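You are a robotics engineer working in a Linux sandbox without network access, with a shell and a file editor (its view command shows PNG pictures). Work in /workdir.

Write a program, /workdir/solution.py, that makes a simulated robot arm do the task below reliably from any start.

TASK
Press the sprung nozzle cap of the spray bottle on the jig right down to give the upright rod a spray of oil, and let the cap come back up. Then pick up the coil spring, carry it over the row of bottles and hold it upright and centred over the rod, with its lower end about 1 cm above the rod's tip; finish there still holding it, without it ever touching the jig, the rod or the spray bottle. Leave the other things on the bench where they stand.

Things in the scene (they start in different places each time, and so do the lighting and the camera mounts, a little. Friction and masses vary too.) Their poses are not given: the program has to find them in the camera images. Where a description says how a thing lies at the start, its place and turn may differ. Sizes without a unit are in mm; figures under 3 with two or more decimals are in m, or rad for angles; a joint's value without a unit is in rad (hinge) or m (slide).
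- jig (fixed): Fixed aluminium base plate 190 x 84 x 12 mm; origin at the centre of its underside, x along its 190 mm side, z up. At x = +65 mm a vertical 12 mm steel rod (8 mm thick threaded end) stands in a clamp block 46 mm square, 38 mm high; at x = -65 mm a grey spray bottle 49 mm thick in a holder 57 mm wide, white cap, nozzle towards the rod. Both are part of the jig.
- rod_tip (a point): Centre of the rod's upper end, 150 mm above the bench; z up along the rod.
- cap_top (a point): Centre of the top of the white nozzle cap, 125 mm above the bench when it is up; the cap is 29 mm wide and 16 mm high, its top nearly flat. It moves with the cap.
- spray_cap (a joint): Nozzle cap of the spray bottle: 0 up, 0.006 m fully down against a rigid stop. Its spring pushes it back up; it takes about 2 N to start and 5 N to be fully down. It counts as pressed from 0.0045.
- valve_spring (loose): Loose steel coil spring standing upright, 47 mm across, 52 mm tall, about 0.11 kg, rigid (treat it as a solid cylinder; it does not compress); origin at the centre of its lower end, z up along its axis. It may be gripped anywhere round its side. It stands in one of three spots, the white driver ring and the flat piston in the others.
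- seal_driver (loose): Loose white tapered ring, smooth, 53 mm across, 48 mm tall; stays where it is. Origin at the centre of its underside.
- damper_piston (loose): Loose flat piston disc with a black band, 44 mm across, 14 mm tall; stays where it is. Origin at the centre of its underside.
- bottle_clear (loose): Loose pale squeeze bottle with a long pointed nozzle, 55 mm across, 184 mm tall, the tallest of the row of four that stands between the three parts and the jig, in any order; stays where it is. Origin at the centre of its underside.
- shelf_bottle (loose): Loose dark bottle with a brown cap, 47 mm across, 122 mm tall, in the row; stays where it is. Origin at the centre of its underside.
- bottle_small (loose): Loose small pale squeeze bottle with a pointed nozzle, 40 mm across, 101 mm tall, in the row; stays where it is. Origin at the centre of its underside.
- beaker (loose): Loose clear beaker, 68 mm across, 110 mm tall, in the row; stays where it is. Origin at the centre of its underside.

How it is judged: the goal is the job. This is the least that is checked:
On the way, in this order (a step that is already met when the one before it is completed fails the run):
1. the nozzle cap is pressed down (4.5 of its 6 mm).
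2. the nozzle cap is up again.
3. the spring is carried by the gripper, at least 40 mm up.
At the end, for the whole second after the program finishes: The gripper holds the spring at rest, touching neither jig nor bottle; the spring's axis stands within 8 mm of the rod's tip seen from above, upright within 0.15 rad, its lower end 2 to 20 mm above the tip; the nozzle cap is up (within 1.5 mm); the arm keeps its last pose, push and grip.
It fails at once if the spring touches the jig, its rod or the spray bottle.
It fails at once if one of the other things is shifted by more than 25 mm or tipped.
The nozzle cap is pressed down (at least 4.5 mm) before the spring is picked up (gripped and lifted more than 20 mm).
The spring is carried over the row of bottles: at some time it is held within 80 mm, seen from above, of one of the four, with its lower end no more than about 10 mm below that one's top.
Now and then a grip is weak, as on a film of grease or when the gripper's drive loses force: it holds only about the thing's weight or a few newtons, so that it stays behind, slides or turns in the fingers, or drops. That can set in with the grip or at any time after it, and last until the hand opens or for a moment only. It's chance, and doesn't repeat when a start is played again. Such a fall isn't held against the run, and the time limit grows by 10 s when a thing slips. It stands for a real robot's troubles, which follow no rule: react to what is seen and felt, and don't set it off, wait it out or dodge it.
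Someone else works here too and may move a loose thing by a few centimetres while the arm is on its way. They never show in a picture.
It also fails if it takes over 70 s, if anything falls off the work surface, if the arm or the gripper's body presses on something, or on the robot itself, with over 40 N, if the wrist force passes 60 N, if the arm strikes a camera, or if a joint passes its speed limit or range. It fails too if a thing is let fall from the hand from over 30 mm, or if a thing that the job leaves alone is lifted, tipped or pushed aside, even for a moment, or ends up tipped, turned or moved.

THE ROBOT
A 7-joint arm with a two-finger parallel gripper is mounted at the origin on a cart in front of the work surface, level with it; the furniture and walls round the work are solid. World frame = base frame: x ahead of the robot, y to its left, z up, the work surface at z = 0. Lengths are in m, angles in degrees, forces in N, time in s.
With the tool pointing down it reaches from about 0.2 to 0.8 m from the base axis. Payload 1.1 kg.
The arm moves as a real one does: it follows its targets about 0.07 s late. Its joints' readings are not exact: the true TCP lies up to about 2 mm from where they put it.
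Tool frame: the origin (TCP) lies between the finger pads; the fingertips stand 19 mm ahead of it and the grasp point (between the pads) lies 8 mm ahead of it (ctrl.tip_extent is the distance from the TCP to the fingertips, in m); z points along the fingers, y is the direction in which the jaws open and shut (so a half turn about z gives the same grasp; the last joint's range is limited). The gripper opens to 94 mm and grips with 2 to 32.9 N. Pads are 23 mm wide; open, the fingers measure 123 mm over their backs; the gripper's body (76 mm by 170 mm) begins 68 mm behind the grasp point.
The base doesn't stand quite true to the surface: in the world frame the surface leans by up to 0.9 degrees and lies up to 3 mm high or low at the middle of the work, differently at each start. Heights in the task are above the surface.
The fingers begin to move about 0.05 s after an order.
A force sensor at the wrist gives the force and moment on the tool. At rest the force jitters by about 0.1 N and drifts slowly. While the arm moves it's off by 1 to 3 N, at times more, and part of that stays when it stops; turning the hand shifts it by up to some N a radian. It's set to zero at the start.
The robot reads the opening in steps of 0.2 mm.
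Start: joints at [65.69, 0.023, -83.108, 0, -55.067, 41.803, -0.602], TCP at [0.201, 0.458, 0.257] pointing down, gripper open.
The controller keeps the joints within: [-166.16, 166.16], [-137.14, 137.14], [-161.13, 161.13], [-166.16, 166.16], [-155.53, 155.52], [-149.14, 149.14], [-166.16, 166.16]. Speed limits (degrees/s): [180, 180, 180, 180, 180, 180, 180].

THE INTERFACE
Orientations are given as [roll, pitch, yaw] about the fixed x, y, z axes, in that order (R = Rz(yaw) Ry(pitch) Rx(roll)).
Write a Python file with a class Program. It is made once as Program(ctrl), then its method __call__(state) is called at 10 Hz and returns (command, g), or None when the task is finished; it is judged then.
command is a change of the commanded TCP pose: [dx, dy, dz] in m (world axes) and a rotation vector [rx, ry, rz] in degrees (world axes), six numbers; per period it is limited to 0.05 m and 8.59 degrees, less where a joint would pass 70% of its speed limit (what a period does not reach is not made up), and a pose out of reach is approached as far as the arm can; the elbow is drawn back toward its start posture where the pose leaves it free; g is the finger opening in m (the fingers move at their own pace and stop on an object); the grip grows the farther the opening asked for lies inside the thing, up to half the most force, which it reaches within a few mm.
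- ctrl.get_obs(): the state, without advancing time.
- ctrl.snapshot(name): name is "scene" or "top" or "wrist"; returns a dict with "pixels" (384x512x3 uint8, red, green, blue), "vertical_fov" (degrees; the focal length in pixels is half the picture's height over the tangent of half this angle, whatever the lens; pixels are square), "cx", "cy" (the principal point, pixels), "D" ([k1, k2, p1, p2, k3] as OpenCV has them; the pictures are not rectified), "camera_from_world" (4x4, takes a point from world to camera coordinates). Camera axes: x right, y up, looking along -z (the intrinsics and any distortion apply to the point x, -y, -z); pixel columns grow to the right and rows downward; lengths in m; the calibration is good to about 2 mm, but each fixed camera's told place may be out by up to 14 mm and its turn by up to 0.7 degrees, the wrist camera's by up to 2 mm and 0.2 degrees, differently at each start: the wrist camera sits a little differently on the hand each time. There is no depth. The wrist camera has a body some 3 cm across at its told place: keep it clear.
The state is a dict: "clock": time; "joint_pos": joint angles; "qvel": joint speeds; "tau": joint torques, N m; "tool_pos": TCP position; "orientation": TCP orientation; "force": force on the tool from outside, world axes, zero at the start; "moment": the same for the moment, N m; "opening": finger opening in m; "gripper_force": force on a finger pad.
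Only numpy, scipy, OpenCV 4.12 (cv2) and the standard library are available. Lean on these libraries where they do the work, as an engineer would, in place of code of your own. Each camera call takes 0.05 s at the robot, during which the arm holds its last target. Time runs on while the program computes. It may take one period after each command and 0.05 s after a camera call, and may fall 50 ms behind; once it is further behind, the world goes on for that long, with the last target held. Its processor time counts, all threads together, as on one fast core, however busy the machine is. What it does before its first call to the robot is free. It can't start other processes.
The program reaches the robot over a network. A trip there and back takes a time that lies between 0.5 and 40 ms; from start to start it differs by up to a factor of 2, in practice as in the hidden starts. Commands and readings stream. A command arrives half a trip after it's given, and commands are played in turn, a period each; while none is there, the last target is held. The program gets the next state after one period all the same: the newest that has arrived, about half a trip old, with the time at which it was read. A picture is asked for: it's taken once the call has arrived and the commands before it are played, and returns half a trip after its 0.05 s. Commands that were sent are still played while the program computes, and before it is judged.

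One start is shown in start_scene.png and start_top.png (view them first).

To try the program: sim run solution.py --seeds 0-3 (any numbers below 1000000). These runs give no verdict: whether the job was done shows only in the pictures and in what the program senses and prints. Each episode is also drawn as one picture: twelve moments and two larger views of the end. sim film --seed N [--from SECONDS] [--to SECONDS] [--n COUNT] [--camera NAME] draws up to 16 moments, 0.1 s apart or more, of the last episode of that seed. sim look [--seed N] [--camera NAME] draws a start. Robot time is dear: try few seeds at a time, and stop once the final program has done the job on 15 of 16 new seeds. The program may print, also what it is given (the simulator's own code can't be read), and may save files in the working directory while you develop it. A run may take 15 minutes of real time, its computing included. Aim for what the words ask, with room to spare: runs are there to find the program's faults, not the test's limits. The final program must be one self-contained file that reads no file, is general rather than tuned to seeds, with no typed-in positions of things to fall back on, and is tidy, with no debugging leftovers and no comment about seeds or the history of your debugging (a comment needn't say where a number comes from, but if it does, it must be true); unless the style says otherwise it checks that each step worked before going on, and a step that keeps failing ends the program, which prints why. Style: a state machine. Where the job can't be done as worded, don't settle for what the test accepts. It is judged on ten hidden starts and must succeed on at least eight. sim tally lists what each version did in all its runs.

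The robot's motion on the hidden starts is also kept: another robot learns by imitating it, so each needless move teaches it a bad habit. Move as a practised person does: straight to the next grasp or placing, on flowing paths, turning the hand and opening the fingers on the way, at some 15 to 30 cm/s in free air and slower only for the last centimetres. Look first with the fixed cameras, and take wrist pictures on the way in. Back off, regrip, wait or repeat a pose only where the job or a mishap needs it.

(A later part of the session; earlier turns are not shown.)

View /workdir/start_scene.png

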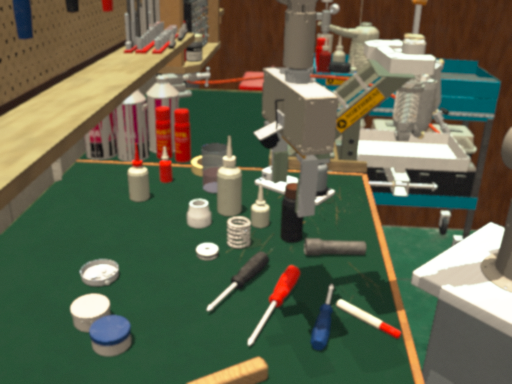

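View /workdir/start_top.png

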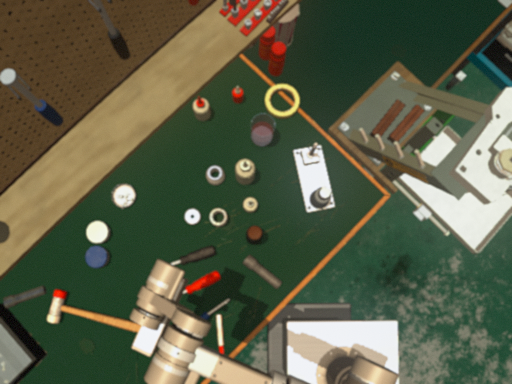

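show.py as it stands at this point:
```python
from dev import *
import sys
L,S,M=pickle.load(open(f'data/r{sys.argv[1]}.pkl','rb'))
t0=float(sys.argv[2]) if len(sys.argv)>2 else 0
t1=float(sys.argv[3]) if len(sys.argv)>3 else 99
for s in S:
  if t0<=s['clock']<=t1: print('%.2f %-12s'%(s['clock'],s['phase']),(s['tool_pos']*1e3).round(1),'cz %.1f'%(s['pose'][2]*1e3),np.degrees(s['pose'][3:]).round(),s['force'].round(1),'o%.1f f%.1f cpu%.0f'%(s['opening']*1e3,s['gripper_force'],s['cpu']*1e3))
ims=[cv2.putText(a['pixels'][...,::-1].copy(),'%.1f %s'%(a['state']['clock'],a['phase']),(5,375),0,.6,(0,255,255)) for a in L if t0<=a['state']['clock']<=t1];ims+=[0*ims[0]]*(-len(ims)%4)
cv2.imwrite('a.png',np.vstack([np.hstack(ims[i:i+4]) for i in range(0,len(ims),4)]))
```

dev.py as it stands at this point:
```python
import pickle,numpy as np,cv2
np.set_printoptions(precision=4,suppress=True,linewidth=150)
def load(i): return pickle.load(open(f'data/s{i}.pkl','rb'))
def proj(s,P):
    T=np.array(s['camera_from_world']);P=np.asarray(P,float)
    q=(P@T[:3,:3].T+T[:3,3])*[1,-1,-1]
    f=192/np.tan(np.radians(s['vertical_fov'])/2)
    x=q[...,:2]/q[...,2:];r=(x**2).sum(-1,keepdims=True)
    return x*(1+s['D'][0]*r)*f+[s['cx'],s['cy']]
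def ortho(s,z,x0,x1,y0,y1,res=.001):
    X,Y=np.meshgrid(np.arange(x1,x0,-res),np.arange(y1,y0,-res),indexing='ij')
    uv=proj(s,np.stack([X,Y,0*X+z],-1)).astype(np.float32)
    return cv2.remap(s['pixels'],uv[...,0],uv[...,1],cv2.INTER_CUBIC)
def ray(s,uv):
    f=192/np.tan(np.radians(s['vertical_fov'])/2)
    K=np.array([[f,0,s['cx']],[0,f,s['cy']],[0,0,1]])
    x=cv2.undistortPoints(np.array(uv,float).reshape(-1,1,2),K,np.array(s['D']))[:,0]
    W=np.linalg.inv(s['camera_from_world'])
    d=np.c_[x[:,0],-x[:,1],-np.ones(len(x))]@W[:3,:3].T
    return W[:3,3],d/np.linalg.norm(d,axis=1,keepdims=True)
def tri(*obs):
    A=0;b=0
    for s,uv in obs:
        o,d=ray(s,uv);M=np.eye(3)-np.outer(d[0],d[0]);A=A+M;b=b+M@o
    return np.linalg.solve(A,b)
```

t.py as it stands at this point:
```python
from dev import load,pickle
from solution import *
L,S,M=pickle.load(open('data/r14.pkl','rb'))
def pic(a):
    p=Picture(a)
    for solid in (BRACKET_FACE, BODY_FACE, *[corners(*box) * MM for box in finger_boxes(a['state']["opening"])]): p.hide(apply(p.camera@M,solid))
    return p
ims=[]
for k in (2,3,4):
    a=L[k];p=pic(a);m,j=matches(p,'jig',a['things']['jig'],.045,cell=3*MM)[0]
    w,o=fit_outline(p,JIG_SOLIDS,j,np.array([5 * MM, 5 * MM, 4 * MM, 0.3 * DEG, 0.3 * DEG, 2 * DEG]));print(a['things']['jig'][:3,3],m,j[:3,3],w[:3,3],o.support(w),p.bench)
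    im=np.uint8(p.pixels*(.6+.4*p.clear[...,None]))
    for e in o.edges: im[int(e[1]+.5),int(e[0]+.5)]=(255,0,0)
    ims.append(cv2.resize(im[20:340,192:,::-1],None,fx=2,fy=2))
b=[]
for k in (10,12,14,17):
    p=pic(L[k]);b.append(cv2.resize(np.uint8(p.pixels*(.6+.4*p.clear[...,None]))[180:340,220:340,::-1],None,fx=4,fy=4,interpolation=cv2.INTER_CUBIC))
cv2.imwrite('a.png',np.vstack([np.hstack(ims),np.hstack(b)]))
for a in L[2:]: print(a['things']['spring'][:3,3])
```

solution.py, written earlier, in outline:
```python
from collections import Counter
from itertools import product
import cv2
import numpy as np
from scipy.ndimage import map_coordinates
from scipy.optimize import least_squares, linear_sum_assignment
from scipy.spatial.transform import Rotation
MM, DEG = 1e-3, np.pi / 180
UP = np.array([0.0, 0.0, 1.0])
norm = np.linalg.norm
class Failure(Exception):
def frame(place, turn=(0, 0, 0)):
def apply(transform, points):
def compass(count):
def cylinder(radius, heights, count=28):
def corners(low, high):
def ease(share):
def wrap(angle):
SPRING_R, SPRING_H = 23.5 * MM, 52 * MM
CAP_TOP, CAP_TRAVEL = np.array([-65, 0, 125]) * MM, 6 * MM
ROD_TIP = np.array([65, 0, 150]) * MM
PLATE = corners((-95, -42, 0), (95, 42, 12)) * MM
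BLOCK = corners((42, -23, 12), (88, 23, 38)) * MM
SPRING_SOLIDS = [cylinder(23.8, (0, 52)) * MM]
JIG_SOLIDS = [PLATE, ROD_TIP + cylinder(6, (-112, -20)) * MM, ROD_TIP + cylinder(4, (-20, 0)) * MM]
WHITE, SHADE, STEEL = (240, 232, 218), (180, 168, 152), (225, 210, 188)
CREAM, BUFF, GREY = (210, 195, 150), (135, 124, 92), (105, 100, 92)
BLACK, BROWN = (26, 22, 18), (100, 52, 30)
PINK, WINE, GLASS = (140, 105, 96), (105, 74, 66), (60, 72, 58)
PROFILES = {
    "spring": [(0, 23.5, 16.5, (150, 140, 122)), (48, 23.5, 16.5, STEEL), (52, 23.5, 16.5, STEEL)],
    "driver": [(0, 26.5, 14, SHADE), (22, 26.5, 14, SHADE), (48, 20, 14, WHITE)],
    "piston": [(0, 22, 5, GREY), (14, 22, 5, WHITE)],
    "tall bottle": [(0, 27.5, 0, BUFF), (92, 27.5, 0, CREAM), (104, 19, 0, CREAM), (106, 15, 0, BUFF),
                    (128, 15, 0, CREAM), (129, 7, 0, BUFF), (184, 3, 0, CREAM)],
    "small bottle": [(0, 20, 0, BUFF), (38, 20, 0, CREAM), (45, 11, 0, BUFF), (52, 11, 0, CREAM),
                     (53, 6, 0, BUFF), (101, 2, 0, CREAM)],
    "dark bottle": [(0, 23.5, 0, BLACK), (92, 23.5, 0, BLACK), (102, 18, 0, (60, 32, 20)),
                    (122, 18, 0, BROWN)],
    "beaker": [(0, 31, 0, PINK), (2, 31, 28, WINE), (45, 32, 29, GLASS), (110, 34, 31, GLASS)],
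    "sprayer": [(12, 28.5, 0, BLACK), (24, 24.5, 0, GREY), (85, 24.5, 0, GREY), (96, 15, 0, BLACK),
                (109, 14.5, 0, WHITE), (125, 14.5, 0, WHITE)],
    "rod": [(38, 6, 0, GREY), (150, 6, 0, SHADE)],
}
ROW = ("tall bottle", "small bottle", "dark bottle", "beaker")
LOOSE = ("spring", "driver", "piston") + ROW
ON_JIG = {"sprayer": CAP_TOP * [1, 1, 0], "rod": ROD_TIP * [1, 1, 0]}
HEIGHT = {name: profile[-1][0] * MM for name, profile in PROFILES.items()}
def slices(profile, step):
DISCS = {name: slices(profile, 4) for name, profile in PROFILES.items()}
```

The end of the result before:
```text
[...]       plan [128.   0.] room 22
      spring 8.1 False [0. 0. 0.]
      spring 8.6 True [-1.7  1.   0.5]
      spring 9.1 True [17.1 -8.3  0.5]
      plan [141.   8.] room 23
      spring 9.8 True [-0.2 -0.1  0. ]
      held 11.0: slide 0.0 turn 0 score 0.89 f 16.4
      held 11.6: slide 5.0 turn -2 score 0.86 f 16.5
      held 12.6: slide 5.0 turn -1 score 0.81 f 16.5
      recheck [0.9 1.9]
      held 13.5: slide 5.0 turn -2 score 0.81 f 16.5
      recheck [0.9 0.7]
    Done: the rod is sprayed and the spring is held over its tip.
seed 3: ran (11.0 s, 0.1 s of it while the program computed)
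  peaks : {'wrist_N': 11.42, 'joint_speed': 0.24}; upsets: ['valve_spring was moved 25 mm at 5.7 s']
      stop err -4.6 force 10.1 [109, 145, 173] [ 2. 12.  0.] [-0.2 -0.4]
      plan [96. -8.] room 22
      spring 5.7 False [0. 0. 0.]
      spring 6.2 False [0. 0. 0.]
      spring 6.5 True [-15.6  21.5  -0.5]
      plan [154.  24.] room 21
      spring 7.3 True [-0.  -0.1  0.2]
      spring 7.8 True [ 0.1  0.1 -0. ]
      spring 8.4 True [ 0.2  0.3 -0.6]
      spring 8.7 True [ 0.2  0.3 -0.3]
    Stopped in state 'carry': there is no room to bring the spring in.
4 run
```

```bash
cd /workdir; python3 show.py 2 2.8 8 | cut -c1-100| head -30; python3 show.py 2 9.5 14; cp a.png b.png
cat > final.py <<'E'
from dev import *
import sys
ims=[]
for i in sys.argv[1:]:
    L,S,M=pickle.load(open(f'data/r{i}.pkl','rb'));s=L[-2];j=s['things']['jig'];p=j[:3,:3]@[.065,0,.15]+j[:3,3]
    r=p-np.linalg.inv(s['camera_from_world'])[:3,3];h=np.array([r[1],-r[0],0]);h/=np.linalg.norm(h)
    A,Z=np.meshgrid(np.arange(480)*.00025-.06,.085-np.arange(520)*.00025)
    u=proj(s,p+A[...,None]*h+Z[...,None]*[0,0,1]).astype(np.float32);im=cv2.remap(s['pixels'],u[...,0],u[...,1],cv2.INTER_CUBIC)
    for k in range(13): cv2.line(im,(0,k*40),(12,k*40),(255,255,0));cv2.line(im,(k*40,508),(k*40,520),(255,255,0))
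    cv2.putText(im,i,(20,30),0,1,(255,255,0),2);ims.append(im[...,::-1])
ims+=[0*ims[0]]*(-len(ims)%4)
cv2.imwrite('a.png',np.vstack([np.hstack(ims[i:i+4]) for i in range(0,len(ims),4)]))
E
python3 final.py 14 0 1 2
cat > t.py <<'E'
from dev import load,pickle
from solution import *
def pic(a,M,br):
    p=Picture(a);cv2.fillConvexPoly(p.clear,br,0);p.clear[BODY_ROW:]=0
    for box in finger_boxes(a['state']["opening"]): p.hide(apply(p.camera@M,corners(*box)*MM))
    return p
if __name__=='__main__':
  for i in (14,0,1,2,3):
    L,S,M=pickle.load(open(f'data/r{i}.pkl','rb'));br=bracket_outline(Picture(L[1]));j=L[5]['things']['jig']
    stop=min(s['tool_pos'][2] for s in S if s['phase'][:5] in('press','relea'))-.013
    E=[Outline(pic(a,M,br),JIG_SOLIDS,j,3) for a in L[2:5]]
    sp=np.array([5*MM,5*MM,5*MM,.3*DEG,.3*DEG,2*DEG]);out=[]
    for useb in(0,1):
      for sel in (lambda o:1,lambda o:o.points[:,2]<.02):
        f=lambda x:j@frame(*np.split(x[:6]*sp,2))
        r=least_squares(lambda x:np.concatenate([x]+[(o.errors(f(x))+useb*x[6])*sel(o) for o in E]),np.zeros(7),loss='cauchy',f_scale=.7)
        out.append('cap %.1f rod %.1f b %.2f'%((apply(f(r.x),CAP_TOP)[2]-stop)/MM,(apply(f(r.x),ROD_TIP)[2]-.025-stop)/MM,r.x[6]))
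    print(i,br[0],out)
E
python3 t.py
```

View /workdir/a.png

View /workdir/b.png

```text
2.89 press_cap    [491.7  87.1 154. ] cz 148.9 [58.  0.] [-0.7  0.2 -0.6] o0.4 f0.0 cpu0
2.99 press_cap    [492.   87.  151.4] cz 146.9 [58.  0.] [ 0.4 -0.5 -0.3] o0.4 f0.0 cpu0
3.09 press_cap    [492.   87.  149.5] cz 144.9 [58.  0.] [ 0.2 -0.2 -0.1] o0.4 f0.0 cpu0
3.19 press_cap    [492.   87.  147.4] cz 142.9 [58.  0.] [ 0.  -0.5  0.1] o0.4 f0.0 cpu0
3.29 press_cap    [491.9  86.9 145.3] cz 141.9 [58.  0.] [ 0.4 -0.7 -0.1] o0.4 f0.0 cpu0
3.39 press_cap    [491.8  86.9 143.4] cz 140.9 [58.  0.] [ 0.4 -0.4  0.3] o0.4 f0.0 cpu0
3.49 press_cap    [491.8  86.9 142.3] cz 139.9 [58.  0.] [ 0.1 -0.4  0.2] o0.4 f0.0 cpu0
3.59 press_cap    [491.9  86.9 141.5] cz 138.9 [58.  0.] [ 0.2 -0.6  2.3] o0.4 f1.0 cpu0
3.69 press_cap    [491.9  86.9 140.8] cz 137.9 [58.  0.] [-0.4 -0.6  2.7] o0.4 f1.1 cpu1
3.79 press_cap    [491.9  86.9 139.8] cz 136.9 [58.  0.] [-0.8 -0.2  3.1] o0.4 f1.4 cpu0
3.89 press_cap    [491.9  86.9 138.8] cz 135.9 [58.  0.] [-0.8  0.1  3.8] o0.4 f1.7 cpu0
3.99 press_cap    [492.   86.9 137.8] cz 134.9 [58.  0.] [-0.7  0.3  4. ] o0.4 f1.9 cpu0
4.09 press_cap    [491.9  86.9 136.7] cz 133.9 [58.  0.] [-0.6 -0.1  4.5] o0.4 f2.2 cpu0
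4.19 press_cap    [492.   86.9 135.7] cz 132.9 [58.  0.] [-1.3  0.3  5.4] o0.4 f2.4 cpu0
4.29 press_cap    [492.   87.  135.3] cz 132.9 [58.  0.] [-2.3  0.3 10. ] o0.4 f4.9 cpu0
4.39 press_cap    [492.   87.  135.4] cz 132.9 [58.  0.] [-2.6  0.1 10.3] o0.4 f5.0 cpu0
4.49 go_to_cap    [492.   87.  135.4] cz 136.8 [58.  0.] [-2.5  0.3 10.4] o0.4 f5.0 cpu48
4.65 go_to_cap    [492.   87.  135.4] cz 145.7 [58.  0.] [-2.5  0.1 10.2] o0.4 f5.0 cpu23
4.81 go_to_cap    [491.9  86.9 135.5] cz 161.8 [58.  0.] [2.1 1.1 4.4] o0.4 f2.3 cpu0
4.91 go_to_cap    [490.8  86.7 141.9] cz 178.6 [58.  0.] [ 1.6 -0.6 -1. ] o0.4 f0.2 cpu0
5.01 go_to_cap    [488.6  86.4 158.9] cz 191.7 [58.  0.] [-0.3 -1.1 -2.2] o0.4 f0.0 cpu0
5.11 go_to_cap    [491.1  86.8 179.3] cz 200.9 [58.  0.] [ 0.6 -1.7 -1.1] o0.4 f0.0 cpu48
5.27 go_to_cap    [492.   86.9 195.2] cz 204.1 [58.  0.] [ 0.3 -0.2 -0.2] o0.4 f0.0 cpu0
5.37 go_to_cap    [491.3  86.8 201.6] cz 194.8 [58.  0.] [-0.4  0.4 -0.1] o0.4 f0.0 cpu0
5.47 go_to_cap    [491.8  86.9 203.8] cz 179.4 [58.  0.] [-0.4 -0.1 -0.4] o0.4 f0.0 cpu0
5.57 go_to_cap    [493.3  87.1 198.3] cz 165.7 [58.  0.] [-0.8  0.8  1.1] o0.4 f0.0 cpu0
5.67 go_to_cap    [492.7  87.  182.7] cz 156.0 [58.  0.] [ 0.4 -0.7 -1.1] o0.4 f0.0 cpu0
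5.77 go_to_cap    [491.2  86.8 166.6] cz 151.2 [58.  0.] [ 0.2 -1.1  0.6] o0.4 f0.0 cpu0
5.87 go_to_cap    [490.7  86.7 156.2] cz 148.0 [58.  0.] [-0.4 -1.7 -0.5] o0.4 f0.0 cpu0
5.97 press_cap    [491.1  86.8 151.4] cz 146.0 [58.  0.] [-0.6  0.3 -0. ] o0.4 f0.0 cpu0
9.56 go_to_spring [605.1 344.8 125.8] cz 104.5 [137.   6.] [0.7 0.1 0.3] o72.1 f0.0 cpu0
9.66 go_to_spring [611.2 346.1 120.1] cz 85.2 [140.   8.] [1.7 0.  0.8] o72.1 f0.0 cpu0
9.76 go_to_spring [615.1 343.4 107. ] cz 68.4 [141.   8.] [-0.6 -0.9 -0.5] o72.1 f0.0 cpu26
9.93 go_to_spring [615.8 340.6  86. ] cz 55.3 [141.   8.] [-1.1 -1.1  0.8] o72.1 f0.0 cpu19
10.03 go_to_spring [617.3 340.7  70.4] cz 46.2 [141.   8.] [-0.5  1.6  1.2] o72.1 f0.0 cpu0
10.12 go_to_spring [615.8 339.8  54.3] cz 41.6 [141.   8.] [ 0.2 -0.6 -0.8] o72.1 f0.0 cpu0
10.22 go_to_spring [615.9 338.9  44.9] cz 38.5 [141.   8.] [-0.3 -0.3 -0.3] o72.1 f0.0 cpu0
10.32 grip         [617.5 337.2  41.2] cz 38.5 [141.   8.] [ 0.5 -0.4 -0.6] o72.1 f0.0 cpu0
10.43 grip         [618.7 335.7  39.5] cz 38.5 [141.   8.] [-0.2 -0.1 -0.2] o68.7 f0.0 cpu0
10.53 grip         [619.2 334.9  39.4] cz 38.5 [141.   8.] [-0.6 -0.4  0.5] o51.5 f1.2 cpu0
10.62 carry        [619.6 334.7  39.4] cz 42.9 [141.   8.] [-0.1  0.2 -0.6] o46.9 f16.4 cpu62
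10.78 carry        [619.7 334.5  39.4] cz 54.1 [141.   8.] [ 0.   0.2 -0.6] o46.9 f16.4 cpu0
10.88 carry        [618.  333.3  39.8] cz 73.5 [141.   8.] [-0.4 -0.2 -1.8] o46.9 f16.4 cpu0
10.98 carry        [613.8 330.2  49.1] cz 99.4 [141.   8.] [-0.1  0.3 -2.7] o46.9 f16.4 cpu48
11.14 carry        [616.7 332.3  79.2] cz 125.9 [141.   8.] [-0.3  0.7 -3. ] o46.9 f16.4 cpu0
11.24 carry        [612.9 334.7 104.5] cz 152.5 [141.   8.] [-0.6 -0.9 -1. ] o46.9 f16.4 cpu0
11.34 carry        [611.1 338.6 134.8] cz 177.4 [141.   8.] [-0.8  0.8 -1.5] o46.9 f16.4 cpu0
11.44 carry        [608.4 337.8 162. ] cz 198.0 [141.   8.] [ 1.1 -0.  -0.4] o46.9 f16.4 cpu0
11.54 carry        [603.7 335.3 185.6] cz 216.6 [141.   8.] [ 0.1 -0.1 -0.4] o46.9 f13.1 cpu0
11.64 carry        [600.4 326.5 205.6] cz 229.3 [141.   8.] [-0.8  0.9 -3. ] o46.9 f16.5 cpu43
11.80 carry        [602.  307.1 227.8] cz 237.3 [141.   9.] [-0.3  1.8 -0.1] o46.9 f16.4 cpu0
11.90 carry        [599.9 285.4 235.2] cz 241.0 [141.  10.] [-0.6  0.3  0.1] o46.9 f16.5 cpu1
12.00 carry        [600.7 260.  242.9] cz 241.9 [141.  10.] [-0.2 -0.5  0.6] o46.9 f16.5 cpu0
12.10 carry        [601.8 233.  246.6] cz 241.9 [141.  10.] [-0.3  1.  -1.5] o46.9 f16.5 cpu0
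12.20 carry        [602.8 206.2 247.1] cz 241.7 [141.  10.] [ 1.  -1.1 -0.7] o46.9 f16.5 cpu1
12.30 carry        [604.5 178.2 246.9] cz 240.8 [141.  10.] [ 0.4 -0.3 -0.7] o46.9 f16.4 cpu0
12.40 carry        [606.3 150.  246.7] cz 238.8 [141.  10.] [-0.2  1.3 -0. ] o46.9 f16.4 cpu0
12.50 carry        [607.7 123.3 245.6] cz 235.4 [141.  10.] [ 0.7 -1.8 -1.1] o46.9 f16.4 cpu0
12.60 carry        [609.   98.1 243.3] cz 230.1 [141.  10.] [-0.9 -1.  -1.4] o46.9 f16.5 cpu67
12.76 carry        [610.3  75.5 238.3] cz 221.2 [141.  10.] [0.7 1.1 0.2] o46.9 f16.5 cpu0
12.86 carry        [610.1  61.8 231.2] cz 210.8 [141.   9.] [-0.   1.6 -0.5] o46.9 f16.4 cpu0
12.96 carry        [611.6  53.  224.3] cz 205.2 [141.   9.] [ 0.5 -1.1 -0.4] o46.9 f16.5 cpu0
13.06 carry        [613.4  52.3 214.2] cz 201.9 [141.   9.] [ 0.5 -0.  -1.1] o46.9 f16.4 cpu0
13.16 confirm      [613.9  52.5 206.6] cz 201.9 [141.   9.] [ 0.6 -0.  -1.2] o46.9 f16.4 cpu0
13.26 confirm      [614.2  52.5 203.2] cz 201.9 [141.   9.] [-0.2  1.  -1.1] o46.9 f16.5 cpu0
13.36 confirm      [614.5  52.6 203. ] cz 201.9 [141.   9.] [-0.1  0.2 -1. ] o46.9 f16.4 cpu0
13.46 end          [614.6  52.6 203.1] cz 201.9 [141.   9.] [-0.2  0.  -0.9] o46.9 f16.5 cpu56
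14 [283 215] ['cap 2.3 rod 2.4 b 0.00', 'cap 3.0 rod 6.7 b 0.00', 'cap 5.9 rod 6.7 b -0.91', 'cap 5.9 rod 7.3 b -1.02']
0 [285 215] ['cap 3.1 rod 2.3 b 0.00', 'cap 3.1 rod 2.2 b 0.00', 'cap 3.5 rod 2.7 b -0.08', 'cap 4.7 rod 3.9 b -0.32']
1 [273 214] ['cap 2.5 rod 0.0 b 0.00', 'cap 4.7 rod 2.4 b 0.00', 'cap 5.4 rod 3.5 b -0.76', 'cap 6.5 rod 4.1 b -0.89']
2 [281 216] ['cap 6.9 rod 3.2 b 0.00', 'cap 6.5 rod 3.0 b 0.00', 'cap 7.5 rod 6.4 b -0.75', 'cap 8.3 rod 7.1 b -0.93']
3 [281 210] ['cap 4.9 rod 4.6 b 0.00', 'cap 4.3 rod 5.1 b 0.00', 'cap 6.1 rod 6.9 b -0.46', 'cap 6.5 rod 7.8 b -0.66']
```

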